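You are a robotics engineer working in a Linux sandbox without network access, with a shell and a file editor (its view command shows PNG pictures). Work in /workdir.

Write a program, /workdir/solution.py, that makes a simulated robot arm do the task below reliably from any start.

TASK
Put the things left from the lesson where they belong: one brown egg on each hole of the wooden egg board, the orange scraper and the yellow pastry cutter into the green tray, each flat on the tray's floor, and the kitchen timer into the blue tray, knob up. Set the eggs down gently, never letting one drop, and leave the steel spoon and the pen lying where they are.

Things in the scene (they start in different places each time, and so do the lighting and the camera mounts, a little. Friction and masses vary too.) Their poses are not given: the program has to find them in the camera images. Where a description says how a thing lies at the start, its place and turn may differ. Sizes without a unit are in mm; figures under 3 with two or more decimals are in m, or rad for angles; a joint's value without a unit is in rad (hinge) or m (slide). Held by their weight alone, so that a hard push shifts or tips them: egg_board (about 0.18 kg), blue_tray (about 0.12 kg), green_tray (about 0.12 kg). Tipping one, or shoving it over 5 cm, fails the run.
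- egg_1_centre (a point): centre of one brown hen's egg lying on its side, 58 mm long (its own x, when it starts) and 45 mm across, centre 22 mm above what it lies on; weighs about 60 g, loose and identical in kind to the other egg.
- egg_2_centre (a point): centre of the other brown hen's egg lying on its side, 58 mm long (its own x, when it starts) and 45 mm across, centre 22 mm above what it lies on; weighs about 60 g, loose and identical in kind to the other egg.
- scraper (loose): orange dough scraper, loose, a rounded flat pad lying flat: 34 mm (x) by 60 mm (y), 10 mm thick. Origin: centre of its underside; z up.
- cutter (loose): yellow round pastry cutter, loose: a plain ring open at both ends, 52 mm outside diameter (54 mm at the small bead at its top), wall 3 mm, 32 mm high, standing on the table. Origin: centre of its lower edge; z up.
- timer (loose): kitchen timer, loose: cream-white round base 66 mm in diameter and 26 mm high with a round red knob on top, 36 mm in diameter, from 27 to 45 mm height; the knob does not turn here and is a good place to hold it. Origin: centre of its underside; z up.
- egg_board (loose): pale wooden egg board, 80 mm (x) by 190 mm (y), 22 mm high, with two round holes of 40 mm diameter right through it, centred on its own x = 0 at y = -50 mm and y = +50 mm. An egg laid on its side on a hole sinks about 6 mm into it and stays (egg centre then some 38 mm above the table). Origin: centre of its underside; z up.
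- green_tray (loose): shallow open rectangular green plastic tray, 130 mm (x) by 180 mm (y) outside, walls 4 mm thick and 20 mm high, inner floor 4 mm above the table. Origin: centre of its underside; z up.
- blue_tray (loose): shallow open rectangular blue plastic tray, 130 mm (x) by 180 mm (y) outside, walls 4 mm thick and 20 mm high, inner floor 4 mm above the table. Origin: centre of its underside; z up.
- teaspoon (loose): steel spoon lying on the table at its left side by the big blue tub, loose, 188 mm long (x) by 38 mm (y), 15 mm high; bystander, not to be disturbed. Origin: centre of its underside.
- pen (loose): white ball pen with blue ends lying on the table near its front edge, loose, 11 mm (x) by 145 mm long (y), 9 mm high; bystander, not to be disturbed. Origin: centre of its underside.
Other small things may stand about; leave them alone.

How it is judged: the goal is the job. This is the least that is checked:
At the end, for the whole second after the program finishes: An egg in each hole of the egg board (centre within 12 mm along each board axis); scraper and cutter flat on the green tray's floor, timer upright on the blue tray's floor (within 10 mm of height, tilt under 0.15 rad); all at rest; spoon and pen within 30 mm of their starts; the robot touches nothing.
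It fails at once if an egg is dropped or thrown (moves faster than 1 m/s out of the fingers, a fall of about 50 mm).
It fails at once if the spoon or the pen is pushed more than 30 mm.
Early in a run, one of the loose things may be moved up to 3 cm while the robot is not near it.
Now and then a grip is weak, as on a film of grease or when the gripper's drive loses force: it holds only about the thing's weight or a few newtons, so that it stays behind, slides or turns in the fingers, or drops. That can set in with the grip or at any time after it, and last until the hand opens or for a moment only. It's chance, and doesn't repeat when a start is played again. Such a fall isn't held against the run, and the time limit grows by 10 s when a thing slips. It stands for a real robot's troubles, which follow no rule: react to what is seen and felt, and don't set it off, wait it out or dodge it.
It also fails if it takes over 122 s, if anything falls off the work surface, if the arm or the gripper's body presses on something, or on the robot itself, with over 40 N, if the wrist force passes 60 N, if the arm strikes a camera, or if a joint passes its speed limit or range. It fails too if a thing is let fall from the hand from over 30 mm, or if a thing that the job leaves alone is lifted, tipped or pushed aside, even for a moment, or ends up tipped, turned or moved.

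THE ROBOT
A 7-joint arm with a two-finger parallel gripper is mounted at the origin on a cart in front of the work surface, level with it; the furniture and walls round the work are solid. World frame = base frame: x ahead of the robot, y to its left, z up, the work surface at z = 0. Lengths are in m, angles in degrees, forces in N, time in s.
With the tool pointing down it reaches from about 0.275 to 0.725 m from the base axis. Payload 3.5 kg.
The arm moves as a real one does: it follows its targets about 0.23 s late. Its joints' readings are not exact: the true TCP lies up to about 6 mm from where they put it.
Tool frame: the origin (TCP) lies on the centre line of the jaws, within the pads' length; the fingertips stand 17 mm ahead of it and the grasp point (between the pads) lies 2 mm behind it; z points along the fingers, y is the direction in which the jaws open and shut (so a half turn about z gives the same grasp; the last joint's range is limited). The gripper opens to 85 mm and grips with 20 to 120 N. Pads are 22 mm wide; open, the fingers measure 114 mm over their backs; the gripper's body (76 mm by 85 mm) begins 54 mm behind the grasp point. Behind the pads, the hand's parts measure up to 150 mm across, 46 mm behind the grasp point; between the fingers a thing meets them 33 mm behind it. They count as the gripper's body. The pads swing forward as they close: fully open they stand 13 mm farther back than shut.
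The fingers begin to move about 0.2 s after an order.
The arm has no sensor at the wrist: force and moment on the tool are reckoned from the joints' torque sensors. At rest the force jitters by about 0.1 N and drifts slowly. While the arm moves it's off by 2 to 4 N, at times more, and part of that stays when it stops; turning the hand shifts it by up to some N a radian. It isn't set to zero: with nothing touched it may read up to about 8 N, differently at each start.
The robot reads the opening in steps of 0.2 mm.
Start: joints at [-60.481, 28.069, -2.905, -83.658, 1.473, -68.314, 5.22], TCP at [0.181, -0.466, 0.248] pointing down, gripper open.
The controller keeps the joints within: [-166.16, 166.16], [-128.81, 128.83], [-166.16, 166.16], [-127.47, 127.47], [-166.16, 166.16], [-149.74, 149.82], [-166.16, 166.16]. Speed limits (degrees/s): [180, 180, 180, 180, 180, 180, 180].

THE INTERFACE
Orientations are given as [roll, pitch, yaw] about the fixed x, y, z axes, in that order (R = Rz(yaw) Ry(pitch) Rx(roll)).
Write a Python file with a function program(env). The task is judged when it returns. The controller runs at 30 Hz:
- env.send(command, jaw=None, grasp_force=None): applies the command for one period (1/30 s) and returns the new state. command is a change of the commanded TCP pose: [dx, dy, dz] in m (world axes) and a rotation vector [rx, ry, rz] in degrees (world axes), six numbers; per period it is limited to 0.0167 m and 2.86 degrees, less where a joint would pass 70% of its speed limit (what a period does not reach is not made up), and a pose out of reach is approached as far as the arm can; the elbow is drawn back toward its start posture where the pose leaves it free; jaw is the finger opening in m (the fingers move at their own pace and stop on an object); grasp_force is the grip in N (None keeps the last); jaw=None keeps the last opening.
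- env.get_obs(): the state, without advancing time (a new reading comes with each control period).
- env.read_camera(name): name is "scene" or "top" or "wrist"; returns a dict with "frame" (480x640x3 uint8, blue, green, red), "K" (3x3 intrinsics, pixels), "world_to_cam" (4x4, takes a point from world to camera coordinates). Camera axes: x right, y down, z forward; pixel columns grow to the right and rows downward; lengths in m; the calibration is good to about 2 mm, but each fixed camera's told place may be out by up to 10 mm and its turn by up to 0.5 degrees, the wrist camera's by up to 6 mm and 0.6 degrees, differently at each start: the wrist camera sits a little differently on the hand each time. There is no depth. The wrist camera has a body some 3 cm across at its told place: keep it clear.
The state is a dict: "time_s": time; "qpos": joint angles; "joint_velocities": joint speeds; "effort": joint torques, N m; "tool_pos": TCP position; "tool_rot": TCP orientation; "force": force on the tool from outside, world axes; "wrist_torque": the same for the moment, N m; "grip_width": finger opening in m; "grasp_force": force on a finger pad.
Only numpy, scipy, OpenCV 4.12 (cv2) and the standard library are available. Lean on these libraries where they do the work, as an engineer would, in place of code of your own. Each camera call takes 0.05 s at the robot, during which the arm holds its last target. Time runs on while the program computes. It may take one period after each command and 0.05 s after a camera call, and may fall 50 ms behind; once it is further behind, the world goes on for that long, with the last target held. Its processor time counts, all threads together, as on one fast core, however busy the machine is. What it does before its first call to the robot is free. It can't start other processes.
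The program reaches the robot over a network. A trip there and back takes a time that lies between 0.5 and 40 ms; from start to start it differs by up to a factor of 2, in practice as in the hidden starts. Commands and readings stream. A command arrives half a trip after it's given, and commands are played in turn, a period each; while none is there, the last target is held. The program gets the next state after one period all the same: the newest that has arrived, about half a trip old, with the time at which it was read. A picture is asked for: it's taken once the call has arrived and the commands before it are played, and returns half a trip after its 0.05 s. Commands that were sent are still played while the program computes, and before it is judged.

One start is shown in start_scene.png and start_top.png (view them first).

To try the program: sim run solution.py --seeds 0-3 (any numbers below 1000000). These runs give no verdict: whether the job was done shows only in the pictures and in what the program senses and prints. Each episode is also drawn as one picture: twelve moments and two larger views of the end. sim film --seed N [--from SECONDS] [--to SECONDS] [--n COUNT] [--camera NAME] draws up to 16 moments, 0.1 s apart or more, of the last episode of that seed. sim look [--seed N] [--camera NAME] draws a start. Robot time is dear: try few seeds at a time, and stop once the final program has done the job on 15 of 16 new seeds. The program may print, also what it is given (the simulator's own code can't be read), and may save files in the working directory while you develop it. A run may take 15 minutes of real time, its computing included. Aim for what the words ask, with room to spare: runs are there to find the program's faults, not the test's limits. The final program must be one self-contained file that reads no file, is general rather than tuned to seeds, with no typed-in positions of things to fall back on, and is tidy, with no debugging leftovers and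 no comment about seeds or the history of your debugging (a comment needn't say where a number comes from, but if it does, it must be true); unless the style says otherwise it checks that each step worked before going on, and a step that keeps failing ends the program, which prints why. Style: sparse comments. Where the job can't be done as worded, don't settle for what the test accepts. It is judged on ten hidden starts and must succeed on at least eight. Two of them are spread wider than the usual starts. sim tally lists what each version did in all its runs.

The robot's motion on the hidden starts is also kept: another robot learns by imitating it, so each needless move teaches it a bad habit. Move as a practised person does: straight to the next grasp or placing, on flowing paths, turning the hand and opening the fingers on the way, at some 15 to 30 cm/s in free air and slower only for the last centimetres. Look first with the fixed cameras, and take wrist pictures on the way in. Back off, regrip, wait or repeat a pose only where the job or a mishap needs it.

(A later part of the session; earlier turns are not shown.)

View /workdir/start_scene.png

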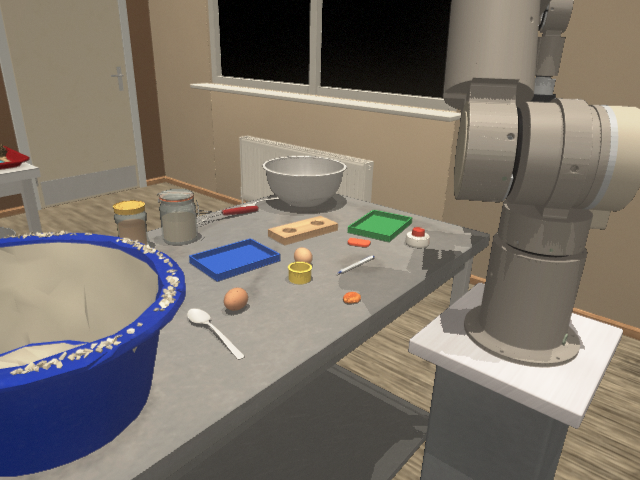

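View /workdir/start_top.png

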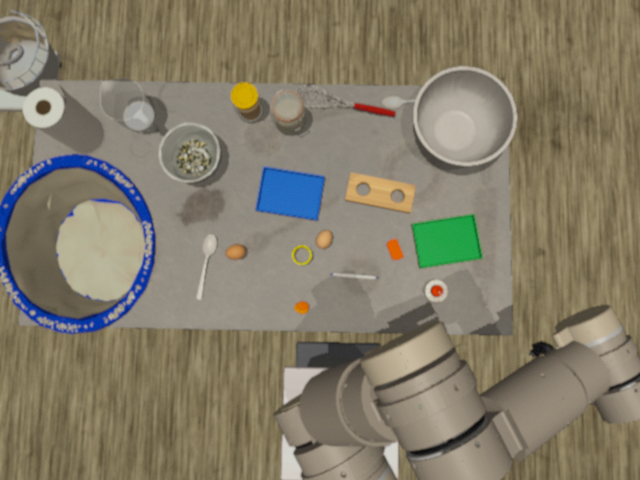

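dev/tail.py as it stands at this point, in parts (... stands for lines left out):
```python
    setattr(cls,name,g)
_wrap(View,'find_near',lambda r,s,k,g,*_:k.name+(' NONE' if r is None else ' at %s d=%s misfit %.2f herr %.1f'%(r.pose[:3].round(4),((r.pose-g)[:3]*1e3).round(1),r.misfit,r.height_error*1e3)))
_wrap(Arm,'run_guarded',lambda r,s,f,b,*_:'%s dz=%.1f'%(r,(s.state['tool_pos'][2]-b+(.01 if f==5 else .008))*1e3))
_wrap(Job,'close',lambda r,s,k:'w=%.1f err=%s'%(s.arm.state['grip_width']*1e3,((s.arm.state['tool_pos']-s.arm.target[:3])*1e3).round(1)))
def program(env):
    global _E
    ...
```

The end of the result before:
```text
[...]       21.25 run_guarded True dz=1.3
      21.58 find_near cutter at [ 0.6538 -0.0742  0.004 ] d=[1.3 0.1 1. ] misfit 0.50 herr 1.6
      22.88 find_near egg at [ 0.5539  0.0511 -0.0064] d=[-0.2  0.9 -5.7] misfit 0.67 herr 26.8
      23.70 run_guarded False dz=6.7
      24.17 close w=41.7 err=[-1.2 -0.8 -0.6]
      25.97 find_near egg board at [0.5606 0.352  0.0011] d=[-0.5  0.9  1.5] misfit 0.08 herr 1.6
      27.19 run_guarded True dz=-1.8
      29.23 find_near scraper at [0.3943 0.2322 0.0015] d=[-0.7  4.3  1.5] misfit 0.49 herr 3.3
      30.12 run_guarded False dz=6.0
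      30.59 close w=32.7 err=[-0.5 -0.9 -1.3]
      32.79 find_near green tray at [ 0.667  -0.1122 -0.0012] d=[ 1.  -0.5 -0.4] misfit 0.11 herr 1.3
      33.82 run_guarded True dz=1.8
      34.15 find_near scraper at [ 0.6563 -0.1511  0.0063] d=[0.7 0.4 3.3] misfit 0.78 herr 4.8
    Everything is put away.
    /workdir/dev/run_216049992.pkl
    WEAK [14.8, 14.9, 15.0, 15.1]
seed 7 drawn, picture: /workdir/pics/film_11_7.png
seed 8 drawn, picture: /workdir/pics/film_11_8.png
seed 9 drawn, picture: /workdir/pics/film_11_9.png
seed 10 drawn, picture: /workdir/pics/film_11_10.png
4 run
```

```bash
cd /workdir; python3 dev/pv.py dev/run_216017617.pkl; python3 dev/lg.py dev/run_216049992.pkl 14.5 15.5; cat > dev/sp.py <<'E'
import pickle,sys,cv2,numpy as np
V=[]
for f in sys.argv[1:]:
    log,pics=pickle.load(open(f,'rb'));t=np.array([o['time_s'] for _,_,o in log]);P=np.array([o['tool_pos'] for _,_,o in log]);F=np.array([o['force'][2] for _,_,o in log])
    v=np.linalg.norm(np.gradient(P,t,axis=0),axis=1);im=np.full((330,1900,3),255,'u1')
    for y in(0,100,200,300):cv2.line(im,(0,320-y),(1900,320-y),(200,200,200))
    for a,c in((v*1e3,(255,0,0)),(P[:,2]*1e3,(0,150,0)),((F-np.median(F))*10,(0,0,255))):cv2.polylines(im,[np.c_[t*50,320-a].astype('i4')],0,c,1,16)
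    V.append(im)
cv2.imwrite('dev/m2.png',np.vstack(V))
E
python3 dev/sp.py dev/run_216017617.pkl dev/run_216038162.pkl dev/run_216049992.pkl
```

View /workdir/dev/m.png

View /workdir/dev/m2.png

```text
14.53 [0. 0. 0.] [494.3 155.3  28.6] [1.1 6.7 6.4] 51.6 20.6 0
14.56 [0. 0. 0.] [494.3 155.2  28.5] [ 1.   7.8 13.9] 51.6 21.4 0
14.59 [0. 0. 0.] [494.3 155.2  28.5] [-0.2  7.4 13. ] 51.6 21.3 0
14.62 [0.  0.  0.2] [494.3 155.2  28.5] [-0.2  7.2 11.2] 51.6 21.2 0
14.66 [0.  0.  0.6] [494.3 155.2  28.5] [-0.8  7.2 14.3] 51.6 21.4 0
14.69 [0.  0.  1.3] [494.4 155.3  28.4] [2.  7.  4.2] 50.3 17.1 0
14.72 [0.  0.  2.1] [494.1 155.3  28.1] [1.3 7.1 5.5] 50.3 17.0 0
14.76 [0. 0. 3.] [494.  155.2  27.9] [0.8 7.  4.4] 50.3 12.1 0
14.79 [0.  0.  3.9] [493.9 155.2  27.8] [0.5 7.  3.8] 50.5 4.2 0
14.82 [ 0.1 -0.1  4.7] [494.  155.3  27.9] [0.6 7.  3.2] 50.5 3.8 0
14.86 [ 0.3 -0.4  5.3] [494.1 155.3  28.1] [1.1 6.9 2.9] 50.5 3.3 0
14.89 [ 0.6 -0.8  5.6] [493.8 155.2  28.4] [1.2 6.4 2.7] 50.5 3.2 0
14.93 [ 1.  -1.5  5.6] [493.1 155.   29.2] [0.8 6.8 1.9] 50.5 3.2 0
14.96 [ 1.5 -2.2  5.6] [492.6 154.8  30.8] [0.1 7.1 1.3] 50.5 3.2 0
14.99 [ 2.1 -3.   5.6] [492.6 154.7  33.6] [0.7 6.7 0.9] 50.5 3.1 0
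15.03 [ 2.6 -3.9  5.3] [492.9 154.7  37.2] [1.2 6.1 0.6] 50.5 2.8 0
15.06 [ 3.2 -4.7  4.7] [493.5 154.5  41.6] [0.9 6.6 1.1] 50.5 2.5 0
15.09 [ 3.8 -5.5  3.9] [494.3 154.4  46.4] [2.2 6.5 2.4] 50.5 1.8 0
15.12 [ 4.3 -6.2  3. ] [495.3 154.1  51.6] [1.  6.  1.9] 49.1 0.0 0
15.16 [ 4.7 -6.8  2.1] [496.7 153.2  56.9] [1.3 6.8 2.4] 44.0 0.0 0
15.19 [ 4.1 -6.   1.1] [498.4 151.5  62.2] [0.4 7.1 2.8] 38.8 0.0 0.0645
15.22 [ 3.3 -4.8  0.9] [500.5 149.   67.2] [0.1 7.1 3.3] 33.5 0.0 0.0645
15.26 [ 2.5 -3.6  0.6] [503.  145.7  72. ] [-0.1  7.3  3.5] 28.2 0.0 0.0645
15.29 [ 1.7 -2.4  0.4] [505.9 141.6  76.4] [1.4 7.8 4.3] 22.9 0.0 0.0645
15.32 [ 0.8 -1.2  0.2] [509.3 136.8  80.3] [0.4 6.6 3.3] 17.6 0.0 0.0645
15.36 [ 0. -0.  0.] [512.9 131.3  83.6] [0.3 6.6 4.2] 12.1 0.0 0.0645
15.39 [0. 0. 0.] [516.5 125.7  86.3] [1.1 5.  3.1] 6.8 0.0 0.0645
15.43 [0. 0. 0.] [519.8 120.4  88.3] [1.1 5.9 2. ] 7.8 0.0 0.0645
15.46 [0. 0. 0.] [522.6 116.   90. ] [1.7 5.3 2.7] 12.6 0.0 0.0645
15.49 [0. 0. 0.] [524.9 112.4  91.3] [1.9 5.3 3.4] 17.6 0.0 0.0645
```

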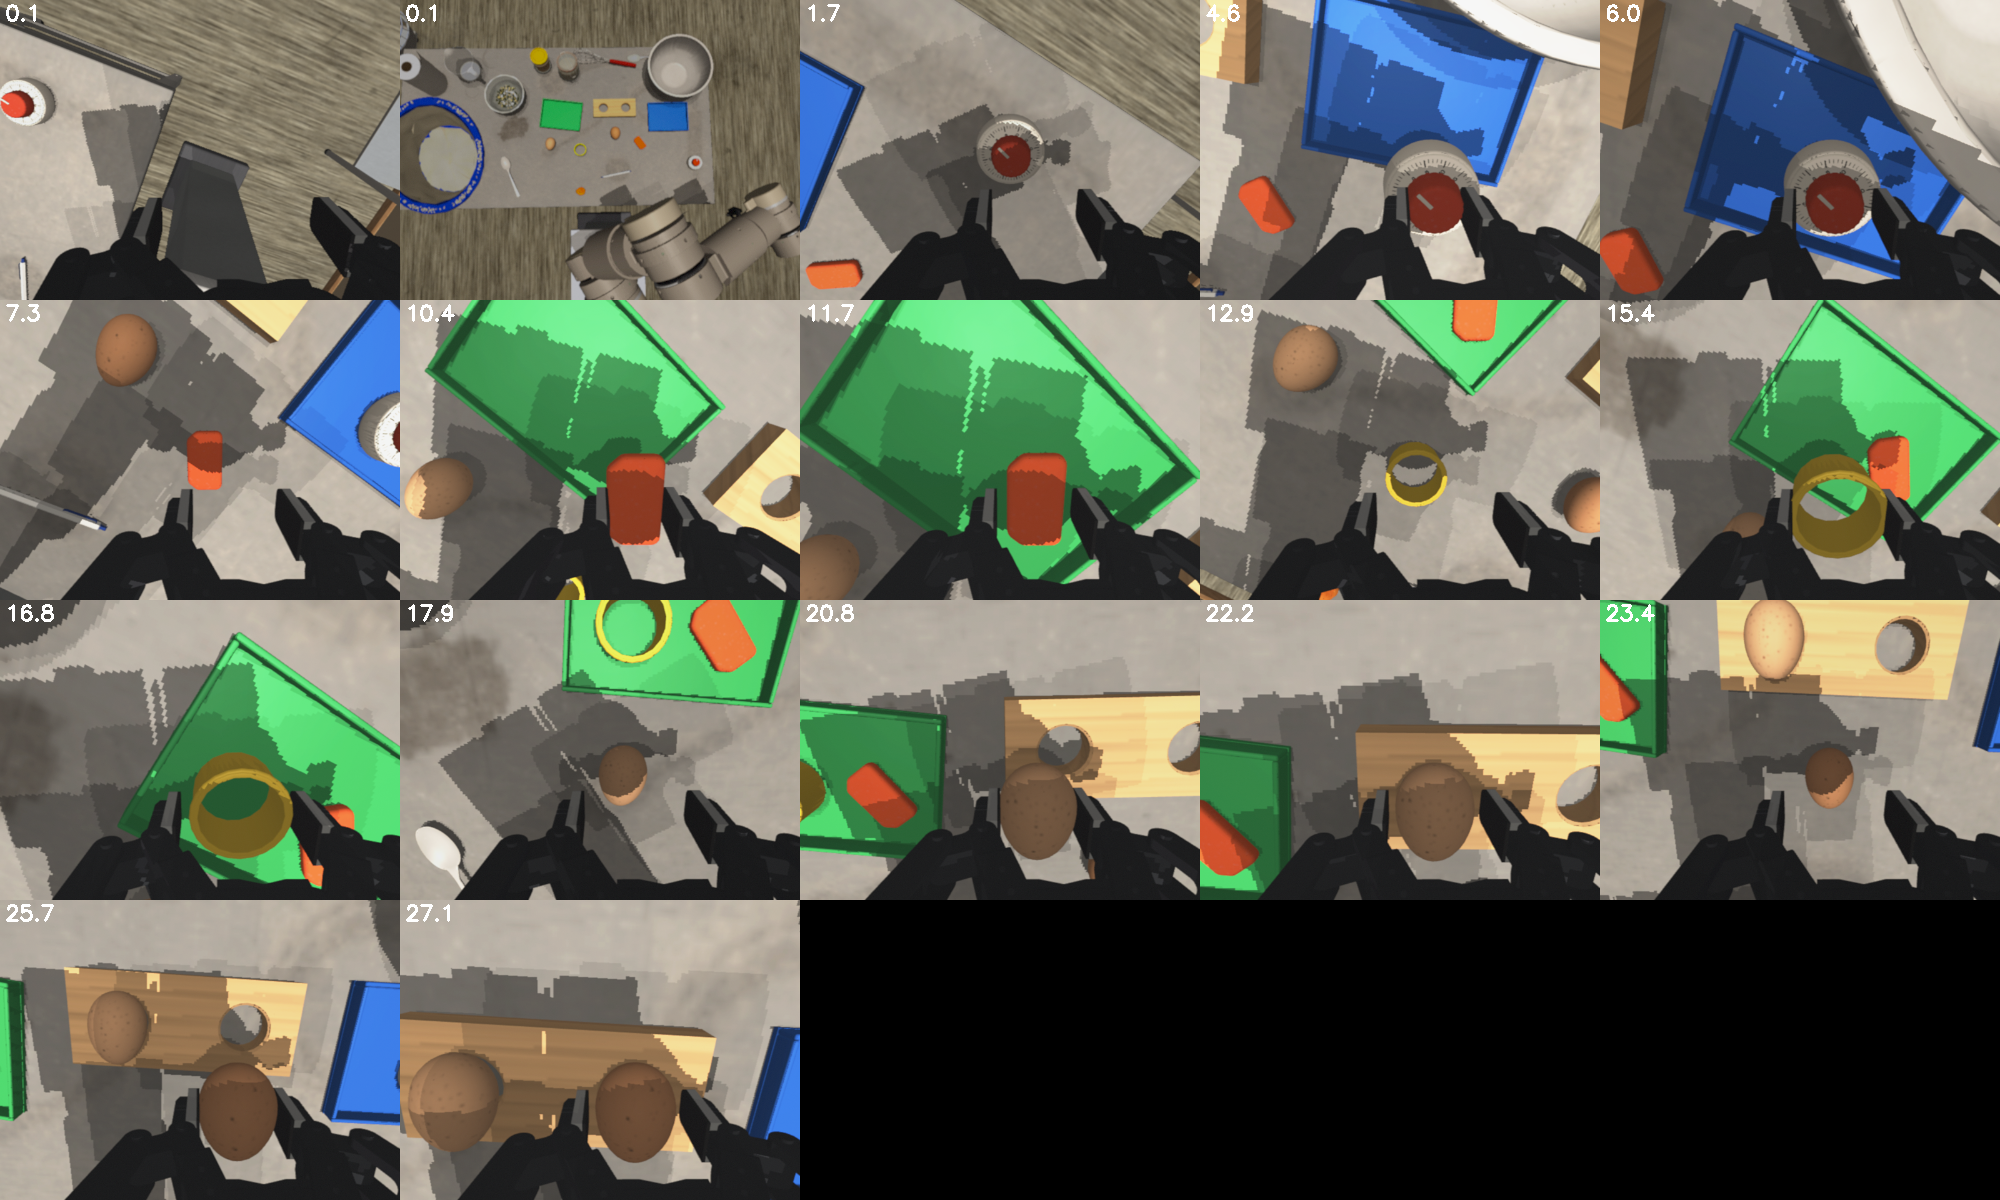

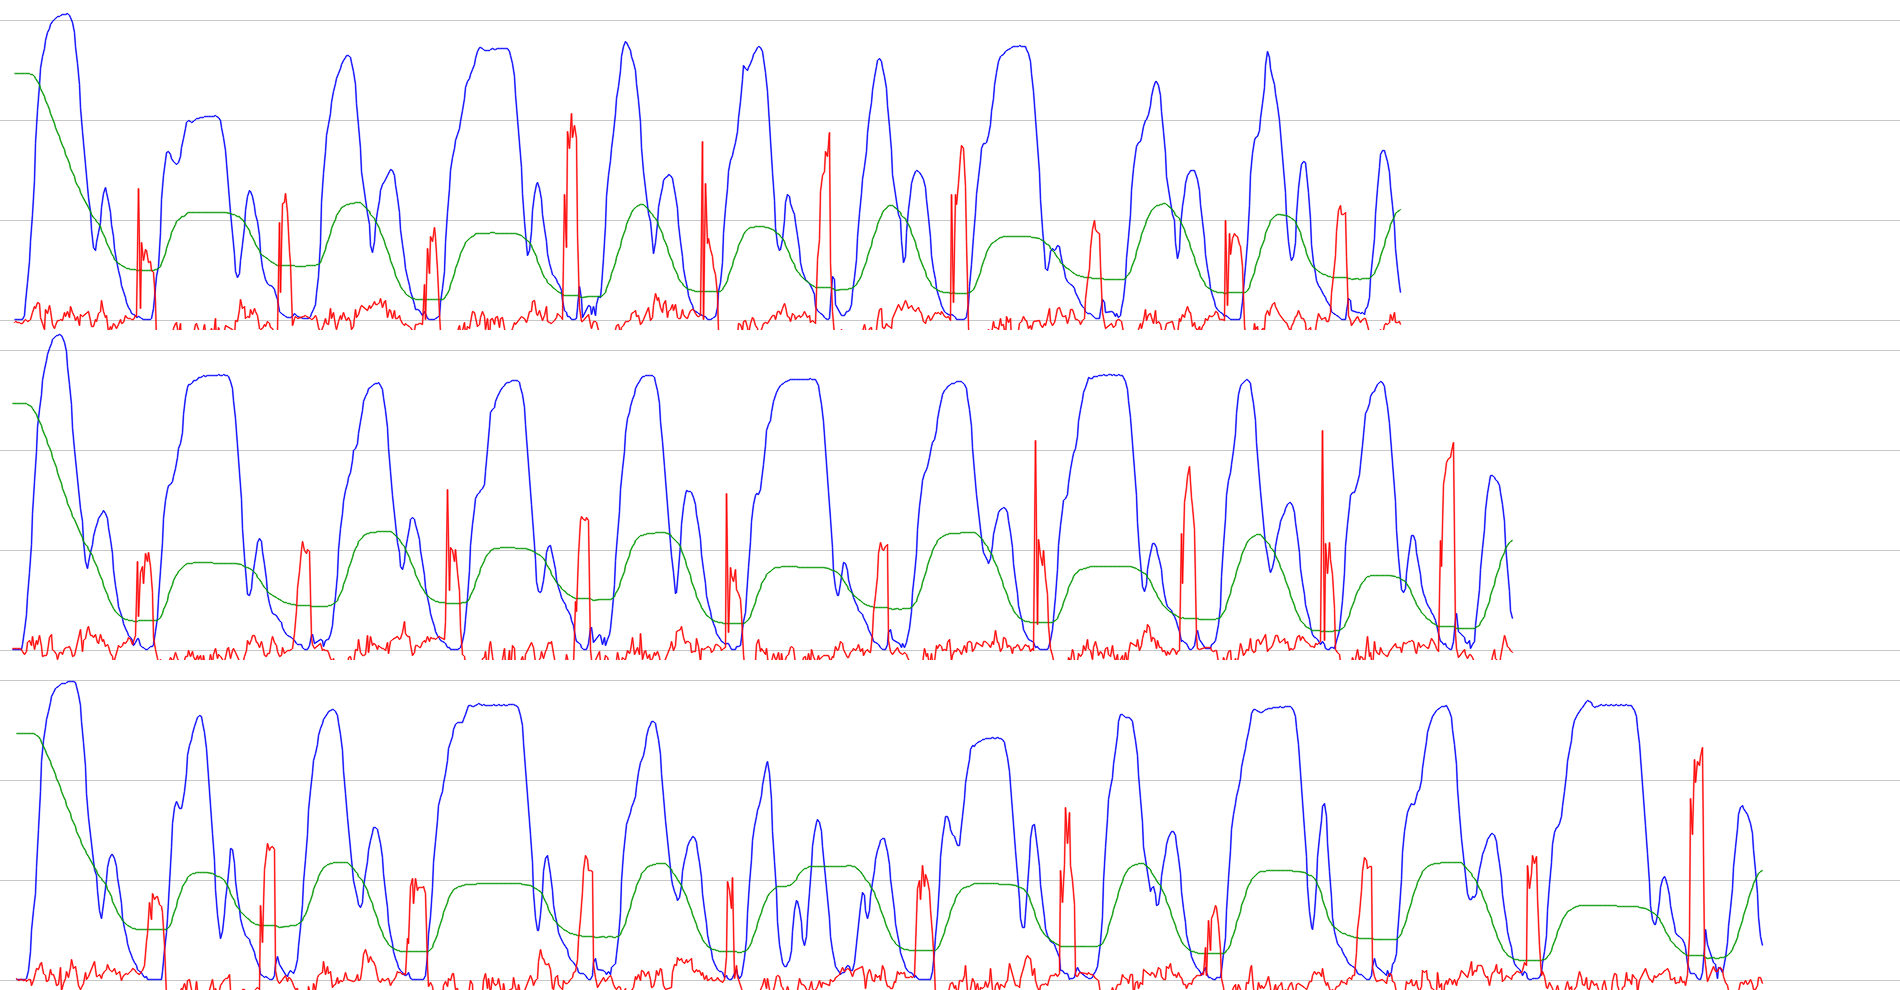

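```bash
cd /workdir; python3 - <<'E'
s=open('solution.py').read()
def R(a,b):
    global s
    assert a in s,a
    s=s.replace(a,b)
def B(a,b,new):
    global s
    i=s.index(a);j=s.index(b,i);s=s[:i]+new+s[j:]
R("z, least_share):","z, share):");R("least_share * expected < cv2.contourArea(hull) < 1.5 * expected","share[0] < cv2.contourArea(hull) / max(expected, 1) < share[1]");R("colour, 0, 0.55)","colour, 0, (0.55, 1.5))")
B("    def find_near(","    def find_egg_by",'''    def find_near(self, kind, guess, radius, avoid):
        """The best match around an expected pose in a wrist picture, or None."""
        found = []
        for colour in kind.colours:
            for pixels, pose in self.blobs(kind, colour, guess[2], (0.25, 2.5) if kind in SLOTS else (0.5, 1.5)):
                if apart(pose, guess) < radius + kind.size[0] / 3 and all(apart(pose, p) > 0.025 for p in avoid):
                    sighting = self.fit(kind, pixels, guess if kind in SLOTS else pose, 0.006)
                    if sighting.misfit < 1.8 and apart(sighting.pose, guess) < radius \\
                            and abs(sighting.pose[2] - guess[2]) < 0.025:
                        found.append(sighting)
            if any(sighting.misfit < 0.75 for sighting in found):
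                break
        return min(found, key=lambda s: s.misfit + 20 * apart(s.pose, guess), default=None)

''')
R("warm = self.coloured((0, 70, 0.2)) | (self.hidden > 0)","warm = self.coloured((0, 70, 0.2)) & (self.sat < EGG.saturation[1]) | (self.hidden > 0)")
R("[(-0.05, 0, 0.016), (0.05, 0, 0.016)]","[(-0.05, 0, 0.0148), (0.05, 0, 0.0148)]")
R("    failures: int = 0\n","    failures: int = 0\n    width: float = 0         # across which it is gripped\n")
R('''class Mishap(Exception):
    """A step did not work."""
''','''class Mishap(Exception):
    """A step did not work."""


class WeakGrip(Mishap):
    """The thing is still in the fingers, but barely held."""
''')
R("""        blocks = {(a, b) for a, b in itertools.permutations(todo, 2) if not b.kind.round
                  and self.finger_room(a.outline(), b.kind, b.pose, b.pose[3]) < 0.006}
""","""
        def in_the_way(a, b):
            return any(apart(a.pose, places[b, slot]) < 0.08 for slot in self.free_slots(b)) \\
                or not b.kind.round and self.finger_room(a.outline(), b.kind.grip_width, b.pose, b.pose[3]) < 0.006

        blocks = {pair for pair in itertools.permutations(todo, 2) if in_the_way(*pair)}
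""")
B("    @staticmethod\n    def finger_room","    def skyline",'''    @staticmethod
    def finger_room(points, width, place, yaw):
        local = np.abs((points - place[:3]) @ rot_z(yaw))
        return box_distance(local, [0, (width + JAW_MARGIN) / 2 + 0.007], [0.011, 0.007])

    def obstacles(self, *but):
        return np.vstack([self.low] + [t.outline() for t in self.located(*but)])

    def choose_grip(self, item, place, grips, then=None):
        """The (yaw, width) that takes least turning and keeps the hand clear of its surroundings."""
        low = self.obstacles(item, self.homes[BOARD]) if self.support(place) > 0.01 else self.obstacles(item)
        low, tall = (p[np.linalg.norm(p[:, :2] - place[:2], axis=1) < 0.15] for p in (low, self.tall))

        def cost(grip):
            yaw, width = grip
            local = (tall - place[:3]) @ rot_z(yaw)
            hand_room = min(box_distance(local, [0, 0], [0.02, 0.075]), box_distance(local, [0.08, 0.024], 0.015))
            onward = 0 if then is None or then.kind.round else wrap(then.pose[3] - yaw, np.pi)
            return ((yaw - self.arm.goal[3]) ** 2 + onward ** 2 + 0.25 * (yaw - azimuth(place)) ** 2
                    + 7 * (width > item.kind.grip_width) + 300 * max(0, 0.025 - hand_room)
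                    + 900 * max(0, 0.008 - self.finger_room(low, width, place, yaw)))

        grips = [(azimuth(place) + wrap(yaw - azimuth(place)), width) for yaw, width in grips]
        return min((grip for grip in grips if abs(grip[0] - azimuth(place)) < MAX_WRIST_TURN), key=cost)

    def any_way_round(self, width):
        return [(self.arm.goal[3] + turn, width) for turn in np.radians(np.arange(0, 360, 10))]

    def grasp(self, item):
        kind = item.kind
        if kind.round:
            return self.choose_grip(item, item.pose, self.any_way_round(kind.grip_width))
        widths = 2 * [kind.grip_width, kind.size[0] - 0.002]
        return self.choose_grip(item, item.pose, zip(item.pose[3] + np.arange(4) * np.pi / 2, widths))

    def resting_place(self, item, origin, destination):
        """The nearest clear spot on the way to set a thing down, or None if the destination is about as near."""
        obstacles = self.obstacles(item)[:, :2]
        spots = [origin] + [spot for spot in np.linspace(origin, destination, 25)[1:]
                            if np.linalg.norm(obstacles - spot[:2], axis=1).min() > 0.055 and not self.support(spot)]
        ahead = self.arm.target + self.arm.steps[:3].sum(0)
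        spot = min(spots, key=lambda spot: apart(spot, ahead))
        if apart(destination, ahead) < apart(spot, ahead) + 0.06:
            return None
        return np.r_[spot[:2], self.table_height(spot) + self.support(spot)]

''')
B("    def grasp_yaw","    def settled_home",'''    def pick(self, item):
        """Grips the item and returns where its underside is relative to the hand."""
        arm, kind = self.arm, item.kind
        yaw, item.width = self.grasp(item)
        if apart(item.pose, arm.goal) > 0.02 or abs(yaw - arm.goal[3]) > 0.2 or not item.failures:
            hang = tip_lead(item.width)
            arrival = self.travel(item.pose, yaw, LOOK_HEIGHT, hang)
            arm.climb(max(LOOK_HEIGHT - 0.035, self.skyline(item.pose, item.pose) + hang + 0.015), arrival - 0.25)
            arm.run(arrival / 2)
            arm.jaw = item.width + JAW_MARGIN
            arm.run(arrival / 2)
        for _ in range(6):
            before = item.pose
            if not self.refine(item, self.camera.look()[0]):
                raise Mishap("it is not where it was seen")
            yaw += 0 if kind.round else wrap(item.pose[3] - before[3], np.pi)
            if self.finger_room(self.obstacles(item), item.width, item.pose, yaw) < 0:
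                yaw, item.width = self.grasp(item)
            arm.jaw = item.width + JAW_MARGIN
            aligned = arm.glide(item.pose, yaw)
            if apart(item.pose, before) < (0.004 if item.failures else 0.04):
                break
            arm.run(aligned)
        else:
            raise Mishap("it does not lie still")

        z = item.pose[2] + kind.tip_height + tip_lead(item.width)
        down = arm.climb(z + 0.008, aligned - 0.35)
        arm.stroke([0, 0, -0.008, 0], 0.45, down - 0.25)
        if arm.run_guarded(5, z + 0.01):
            arm.stroke([0, 0, 0.004, 0], 0.15)
            if arm.state["tool_pos"][2] > z + 0.008:
                raise Mishap("the fingers met something on the way down")
        self.close(item)
        offset = (item.pose[:3] - arm.state["tool_pos"]) @ rot_z(yaw)
        return offset * [1, 0, 1]

    def close(self, item):
        arm = self.arm
        arm.jaw = 0
        widths = []
        for _ in range(round(1.2 / DT)):
            arm.tick()
            widths.append(arm.state["grip_width"])
            if len(widths) > 9 and np.ptp(widths[-3:]) < 0.0005:
                break
        if abs(widths[-1] - item.width) > 0.006:
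            raise Mishap(f"the fingers closed to {widths[-1] * 1000:.0f} mm")

    def place(self, item, slot, held, then):
        arm, home = self.arm, self.homes[HOME[item.kind]]
        origin, destination = item.pose[:3], self.slot_place(item, slot)
        weak_readings = 0

        def follow(hand):
            item.pose = np.r_[posed(held, hand), hand[3] + np.pi / 2 * (item.width > item.kind.grip_width)]

        def check_grip():
            nonlocal weak_readings
            if arm.state["grip_width"] < item.width - 0.007:
                raise Mishap("it slipped out of the fingers")
            follow(np.r_[arm.state["tool_pos"], np.radians(arm.state["tool_rot"][2])])
            if arm.state["grasp_force"] < GRIP_FORCE / 3:
                weak_readings += 1
                if weak_readings == 3 and self.resting_place(item, origin, destination) is not None:
                    raise WeakGrip("the grip went weak")

        yaw, _ = self.choose_grip(item, destination, self.any_way_round(item.width), then)
        arrival = self.travel(destination - rot_z(yaw) @ held, yaw, 0.055 - held[2], -held[2], item)
        arm.climb(0.038 - held[2], arrival - 0.25)
        try:
            arm.run(arrival - 0.1, check_grip)
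        except WeakGrip:
            spot = self.resting_place(item, origin, destination)
            arm.brake()
            self.set_down(item, spot - rot_z(arm.goal[3]) @ held, SLIDE, check_grip)
            raise

        view, hand = self.camera.look()
        follow(hand)
        for thing in self.items:
            if thing is item or thing.slot is not None:
                view.paint(view.hidden, thing.body(), 5)
        if not self.refine(home, view):
            print(f"The wrist camera did not make out the {home.kind.name}; going by its last known place.")
        self.set_down(item, self.slot_place(item, slot) - rot_z(yaw) @ held, SLIDE * bool(weak_readings), check_grip)
        if not self.settled_home(item, self.camera.look()[0]):
            raise Mishap(f"it did not come to rest in the {home.kind.name}")

    def set_down(self, item, hand, slide, check_grip):
        """Lowers the item until it is felt to touch, which may be early if it has slid, and lets go."""
        arm = self.arm
        aligned = arm.glide(hand, arm.goal[3])
        down = arm.climb(hand[2] + 0.013 + slide, aligned - 0.3)
        down = arm.stroke([0, 0, -0.009 - slide, 0], 0.45 + slide / 0.015, down - 0.2, 0.2)
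        arm.stroke([0, 0, -0.012, 0], 1.5, down - 0.2, 0.15)
        if not arm.run_guarded(3, hand[2] + 0.008 + slide, check_grip, 0.2):
            raise Mishap("it did not touch down")
        self.release(item)

    def release(self, item):
        self.arm.jaw = max(item.width + 0.012, self.arm.jaw)
        self.arm.run(0.35)

''')
R("TALL_HEIGHT =","SLIDE = 0.012\nTALL_HEIGHT =")
R("""self.pose)


@dataclass
class Sighting""","""self.pose)

    def body(self):
        return np.vstack([self.outline(), self.outline() + [0, 0, self.kind.size[2]]])


@dataclass
class Sighting""")
R("np.vstack([thing.outline(), thing.outline() + [0, 0, thing.kind.size[2]]])","thing.body()")
R("""            there = seen and np.all(np.abs(local[:, :2]) < np.array(home.kind.size[:2]) / 2 - 0.002)
""","""            neighbours = [self.slot_place(item, s) for s in self.free_slots(item) if s != slot] \\
                + [t.pose for t in self.located(item, *self.homes.values())]
            there = seen and np.all(np.abs(local[:, :2]) < np.array(home.kind.size[:2]) / 2 - 0.003) \\
                and all(apart(item.pose, other) > 0.062 for other in neighbours)
""")
B("        arm.brake()\n        self.release","        view = self.camera.look()[0]\n        if self.refine(item, view, 0.15)",'''        arm.brake()
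        gripping = arm.jaw == 0 and arm.state["grasp_force"] > 1
        arm.jaw = max(item.width + JAW_MARGIN, arm.state["grip_width"] + 0.01 * gripping)
        up = arm.climb(LOOK_HEIGHT, 0.3 * gripping)
        arm.glide(item.pose, arm.goal[3], up - 0.3)
        arm.run(arm.time_left + 0.15)
''')
open('solution.py','w').write(s)
E
cat > dev/k.py <<'E'
import sys,pickle,glob,time;sys.path.insert(0,'.')
from solution import *
np.set_printoptions(precision=4,suppress=True,linewidth=200)
d=pickle.load(open(sorted(glob.glob('dev/cap_*'))[0],'rb'))
T,S=View(d['top']),View(d['scene']);im=d['scene']['frame'].copy();im=cv2.resize(im,None,fx=2,fy=2)
for c,r in(((464,116),(52,49)),((184,156),(31,30)),((68,250),(83,91))):
    px=ring(1,0,60)[:,:2]*r+c
    for z,col in((.08,(0,0,255)),(.12,(0,255,0)),(.16,(255,255,0)),(.2,(255,0,255))):
        P=T.on_plane(px,z)
        for p in S.project(P):cv2.circle(im,(int(2*p[0]),int(2*p[1])),1,col,-1)
log,pics=pickle.load(open('dev/run_216017617.pkl','rb'))
class E:
    def read_camera(s,n):return s.p[1]
    def get_obs(s):return s.p[2]
e=E();e.p=pics[0];w=WristCamera(e);V=[]
for i in(12,15):
    e.p=pics[i];v,h=w.look();v.paint(v.hidden,Thing(EGG,h-[0,0,.027,0]).body(),5);print(v.find_near(BOARD,np.array([.69,-.04,0,1.57]),.065,[]))
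    f=e.p[1]['frame'].copy();f[v.hidden>0,0]=120
    for px,_ in v.blobs(BOARD,BOARD.colours[0],0,(.25,2.5)):
        for p in px:cv2.circle(f,(int(p[0]),int(p[1])),2,(0,255,0),-1)
    V.append(f)
cv2.imwrite('dev/m.png',np.hstack([im,np.vstack(V)]))
E
python3 dev/k.py; sed -i 's/lambda r,s,k:/lambda r,s,k:/' dev/tail.py; sh dev/go.sh 20-23 | grep -v 'guarded False'
```

View /workdir/dev/m.png

```text
Sighting(pose=array([ 0.6899, -0.0454,  0.0004,  1.5668]), misfit=np.float64(1.0223172934619509), height_error=np.float64(0.002946997982163948))
Sighting(pose=array([ 0.6912, -0.0465,  0.0002,  1.5573]), misfit=np.float64(0.20462171056871642), height_error=np.float64(0.001256516557462044))
seed 20: ran (32.44 s, 0.12 s of it while the program computed)
  peaks (forces smoothed over 0.04 s; joint_speed as a share of its limit): {'wrist_N': 12.46, 'joint_speed': 0.33}
  printed:
      1.46 find_near cutter at [ 0.3962 -0.3982 -0.0004] d=[ 2.7 11.3 -0.4] misfit 0.48 herr 1.8
      2.70 close w=51.3 err=[ 0.  -1.2  2.1]
      4.87 find_near green tray at [ 0.7055 -0.0294  0.0001] d=[3.7 0.8 0.3] misfit 0.13 herr 1.3
      6.21 run_guarded True dz=0.1
      6.54 find_near cutter at [ 0.6949 -0.0686  0.0033] d=[ 0.7 -0.2 -0.8] misfit 0.61 herr 1.9
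      8.09 find_near scraper at [ 0.4596 -0.1577 -0.0001] d=[-16.3  -6.7   0.1] misfit 0.49 herr 3.3
      9.41 close w=32.7 err=[-0.7  0.  -0.6]
      10.97 find_near green tray at [ 0.7053 -0.029  -0.0016] d=[-0.2  0.4 -1.4] misfit 0.16 herr 1.2
      12.16 run_guarded True dz=1.2
      12.49 find_near scraper at [0.6937 0.0096 0.0063] d=[2.5 0.5 3. ] misfit 0.51 herr 3.1
      13.78 find_near timer at [0.5464 0.0092 0.003 ] d=[6.  4.9 3.4] misfit 0.30 herr 8.1
      14.95 close w=33.5 err=[-0.7 -0.1 -0.7]
      16.85 find_near blue tray at [ 0.5627 -0.3672 -0.0013] d=[-0.7  3.4 -1.1] misfit 0.19 herr 1.3
      17.99 run_guarded True dz=0.9
      18.32 find_near timer at [ 0.5519 -0.3643  0.006 ] d=[1.7 1.  2.7] misfit 0.57 herr 9.1
      19.73 find_near egg at [ 0.3438 -0.2869 -0.0045] d=[ 1.   2.  -4.1] misfit 0.60 herr 24.2
      20.98 close w=42.5 err=[-0.9 -0.  -1. ]
      23.27 find_near egg board at [0.5649 0.1995 0.    ] d=[ 4.8 -0.3  0.2] misfit 0.07 herr 1.3
      24.36 run_guarded True dz=0.8
      26.24 find_near egg at [ 0.3859  0.2712 -0.0057] d=[ 3.8  2.  -5.7] misfit 0.67 herr 26.9
      27.49 close w=41.7 err=[-1.4 -0.2 -1.1]
      28.66 find_near egg board at [0.5633 0.1999 0.0003] d=[-1.5  0.4  0.4] misfit 0.11 herr 1.9
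      29.81 run_guarded True dz=0.6
    Everything is put away.
    /workdir/dev/run_217562797.pkl
seed 21: ran (35.0 s, 0.19 s of it while the program computed)
  peaks (forces smoothed over 0.04 s; joint_speed as a share of its limit): {'wrist_N': 25.06, 'joint_speed': 0.33}
  printed:
      1.82 find_near cutter at [ 0.4548 -0.4023  0.0002] d=[ -8.1 -11.5   0.2] misfit 0.60 herr 2.1
      3.12 close w=51.6 err=[-0.3 -2.1  2.2]
      6.12 find_near green tray at [ 0.5851  0.2978 -0.0018] d=[-1.9 -7.4 -1.9] misfit 0.14 herr 1.5
      7.21 run_guarded True dz=1.8
      7.54 find_near cutter at [0.5841 0.2598 0.0032] d=[0.3 0.4 0.7] misfit 0.60 herr 1.8
      9.10 find_near scraper at [ 0.3536  0.2408 -0.0013] d=[ 0.9  0.3 -0.3] misfit 0.52 herr 3.4
      10.47 close w=32.7 err=[-0.9 -0.6 -1.1]
      12.00 find_near green tray at [ 0.5853  0.2972 -0.0013] d=[ 0.1 -0.5 -0. ] misfit 0.18 herr 1.2
      13.20 run_guarded True dz=1.0
      13.53 find_near scraper at [0.5751 0.334  0.0055] d=[ 2.3 -0.2  2.7] misfit 0.81 herr 4.9
      14.96 find_near timer at [0.4651 0.1878 0.0017] d=[21.6 -2.5  2.8] misfit 0.38 herr 8.1
      16.18 close w=33.4 err=[-0.6 -1.4 -0.6]
    timer, 16.7 s: it slipped out of the fingers
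      17.18 find_near timer at [0.4647 0.1844 0.0016] d=[ 2.2 -1.4  2.6] misfit 0.36 herr 8.1
      17.18 find_near timer at [0.4647 0.1844 0.0016] d=[1.1 0.1 2.6] misfit 0.36 herr 8.1
      17.18 find_near timer at [0.4646 0.1844 0.0014] d=[1.  0.  2.4] misfit 0.37 herr 8.1
      18.83 close w=33.4 err=[-0.5 -1.1 -0.1]
      20.17 find_near blue tray at [ 0.6366  0.0538 -0.001 ] d=[-1.7 -1.8 -0.1] misfit 0.26 herr 1.2
      21.47 run_guarded True dz=0.4
      21.80 find_near timer at [0.6376 0.0529 0.0055] d=[ 1.4 -0.   2.4] misfit 0.66 herr 10.6
      23.09 find_near egg at [ 0.5054 -0.0798 -0.0089] d=[-4.5 -0.8 -8.1] misfit 0.50 herr 20.0
      24.38 close w=41.7 err=[-0.4 -0.9  0.1]
      25.65 find_near egg board at [ 0.5649 -0.3196  0.0002] d=[-2.1  0.5  0.6] misfit 1.07 herr 3.0
      26.91 run_guarded True dz=0.1
      28.54 find_near egg at [ 0.428  -0.234  -0.0054] d=[-2.4  1.2 -5. ] misfit 0.58 herr 23.1
      29.84 close w=42.5 err=[-0.4 -0.4 -0.1]
      31.07 find_near egg board at [ 0.5639 -0.3204  0.0008] d=[-0.8 -0.6  1.1] misfit 0.06 herr 1.7
      32.33 run_guarded True dz=0.7
    Everything is put away.
    /workdir/dev/run_217572536.pkl
    WEAK [16.4, 16.5, 16.6]
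seed 22: ran (32.77 s, 0.14 s of it while the program computed)
  peaks (forces smoothed over 0.04 s; joint_speed as a share of its limit): {'wrist_N': 20.88, 'joint_speed': 0.32}
  printed:
      1.75 find_near scraper at [ 0.3257 -0.298  -0.0002] d=[ 7.1 -1.8 -0.2] misfit 0.48 herr 3.3
      3.06 close w=32.4 err=[-1.5 -1.7  2. ]
      4.36 find_near green tray at [ 0.5028 -0.276  -0.0011] d=[ 3.   0.1 -1. ] misfit 0.26 herr 1.2
      5.67 run_guarded True dz=1.4
      6.01 find_near scraper at [ 0.5045 -0.3142  0.0055] d=[0.4 0.2 2.4] misfit 0.71 herr 4.4
      7.29 find_near egg at [ 0.3807 -0.203  -0.0044] d=[-0.2 -0.  -3.8] misfit 0.61 herr 24.3
      8.61 close w=42.5 err=[-1.1 -0.1  0.5]
      10.07 find_near egg board at [ 0.6338 -0.0901  0.0014] d=[-1.8  1.4  1.9] misfit 1.24 herr 3.4
      11.32 run_guarded True dz=0.7
      12.93 find_near timer at [ 0.5014 -0.0498  0.002 ] d=[0.2 2.3 2.1] misfit 0.29 herr 8.1
      14.11 close w=33.0 err=[-1.1  0.1  0.1]
      15.74 find_near blue tray at [ 0.6121  0.2386 -0.0007] d=[-0.7  2.4 -1. ] misfit 0.13 herr 1.2
      16.98 run_guarded True dz=0.9
      17.32 find_near timer at [0.5993 0.2394 0.0061] d=[0.4 0.9 2.5] misfit 0.48 herr 8.0
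      18.60 find_near egg at [ 0.4     0.2762 -0.0077] d=[-11.3  12.6  -7.6] misfit 0.62 herr 24.9
      19.85 close w=41.7 err=[-1.  -0.9 -0.3]
      21.82 find_near egg board at [ 0.633  -0.0899  0.0013] d=[-1.   0.3  1.5] misfit 0.09 herr 1.9
      23.03 run_guarded True dz=0.1
      25.05 find_near cutter at [ 0.4394  0.1219 -0.0001] d=[ 0.8  2.4 -0.2] misfit 0.42 herr 1.7
      26.29 close w=50.6 err=[-0.9 -1.1 -0.9]
      28.16 find_near green tray at [ 0.5026 -0.2755 -0.0015] d=[-0.3  0.5 -1.2] misfit 0.19 herr 1.9
      30.03 run_guarded True dz=-5.9
      30.37 find_near cutter at [ 0.4989 -0.239   0.0032] d=[-0.1 -0.8 -0.3] misfit 0.36 herr 1.5
    Everything is put away.
    /workdir/dev/run_217590041.pkl
    WEAK [26.5, 26.6, 26.7, 26.8, 26.9, 27.0, 27.1, 27.2, 27.3, 27.4, 27.5, 27.6, 27.7, 27.8, 27.9, 28.0, 28.1, 28.3, 28.4, 28.5, 28.6, 28.7, 28.8, 28.9, 29.0, 29.1, 29.2, 29.3, 29.4, 29.5, 29.6, 29.7, 29.8, 29.9, 30.0]
seed 23: ran (32.42 s, 0.21 s of it while the program computed)
  peaks (forces smoothed over 0.04 s; joint_speed as a share of its limit): {'wrist_N': 18.24, 'joint_speed': 0.35}
  printed:
      1.68 find_near scraper at [ 0.3281 -0.2809  0.0011] d=[1.6 0.4 1.1] misfit 0.53 herr 3.5
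      2.99 close w=32.2 err=[-1.6 -1.6  2. ]
      4.86 find_near green tray at [ 0.6693 -0.0862 -0.0015] d=[ 2.3  2.6 -1.9] misfit 0.13 herr 1.2
      6.03 run_guarded True dz=2.7
      6.37 find_near scraper at [ 0.6619 -0.1256  0.006 ] d=[1.5 0.7 3.2] misfit 0.77 herr 4.7
      7.78 find_near egg at [ 0.5455 -0.1245 -0.0056] d=[-0.6  1.9 -4.9] misfit 0.67 herr 26.8
      9.09 close w=54.4 err=[-1.4 -0.7  0.4]
      10.62 find_near egg board at [0.5905 0.2032 0.0007] d=[-0.1  3.1  1.1] misfit 0.79 herr 2.0
      11.91 run_guarded True dz=-0.4
      13.66 find_near egg at [ 0.453   0.0103 -0.0037] d=[-0.7  1.2 -3.5] misfit 0.56 herr 22.6
      14.91 close w=42.5 err=[-1.2 -0.4 -0.4]
      16.48 find_near egg board at [0.5897 0.2053 0.0004] d=[-0.6  1.8  0.3] misfit 0.11 herr 1.3
      17.66 run_guarded True dz=0.8
      19.53 find_near cutter at [ 0.3904  0.2467 -0.0002] d=[-1.1  2.6 -0.5] misfit 0.43 herr 1.7
      20.77 close w=51.6 err=[-1.7 -1.3 -0.8]
      22.74 find_near green tray at [ 0.6683 -0.0855 -0.0014] d=[-1.   0.7 -0.7] misfit 0.09 herr 1.2
      23.88 run_guarded True dz=1.8
      24.22 find_near cutter at [ 0.6517 -0.0509  0.004 ] d=[ 1.3 -0.7  0.9] misfit 0.52 herr 1.6
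      25.76 find_near timer at [ 0.4842 -0.2486  0.0026] d=[-11.8  -9.4   3. ] misfit 0.34 herr 8.1
      26.93 close w=33.5 err=[-0.8 -0.6 -0.7]
      28.60 find_near blue tray at [ 0.6392 -0.321  -0.0004] d=[ 0.9 -0.2 -0. ] misfit 0.33 herr 1.3
      29.82 run_guarded True dz=0.6
      30.15 find_near timer at [ 0.6283 -0.3208  0.006 ] d=[2.  1.1 2.4] misfit 0.48 herr 8.0
    Everything is put away.
    /workdir/dev/run_217572750.pkl
seed 20 drawn, picture: /workdir/pics/film_15_20.png
seed 21 drawn, picture: /workdir/pics/film_15_21.png
seed 22 drawn, picture: /workdir/pics/film_15_22.png
seed 23 drawn, picture: /workdir/pics/film_15_23.png
4 run
```

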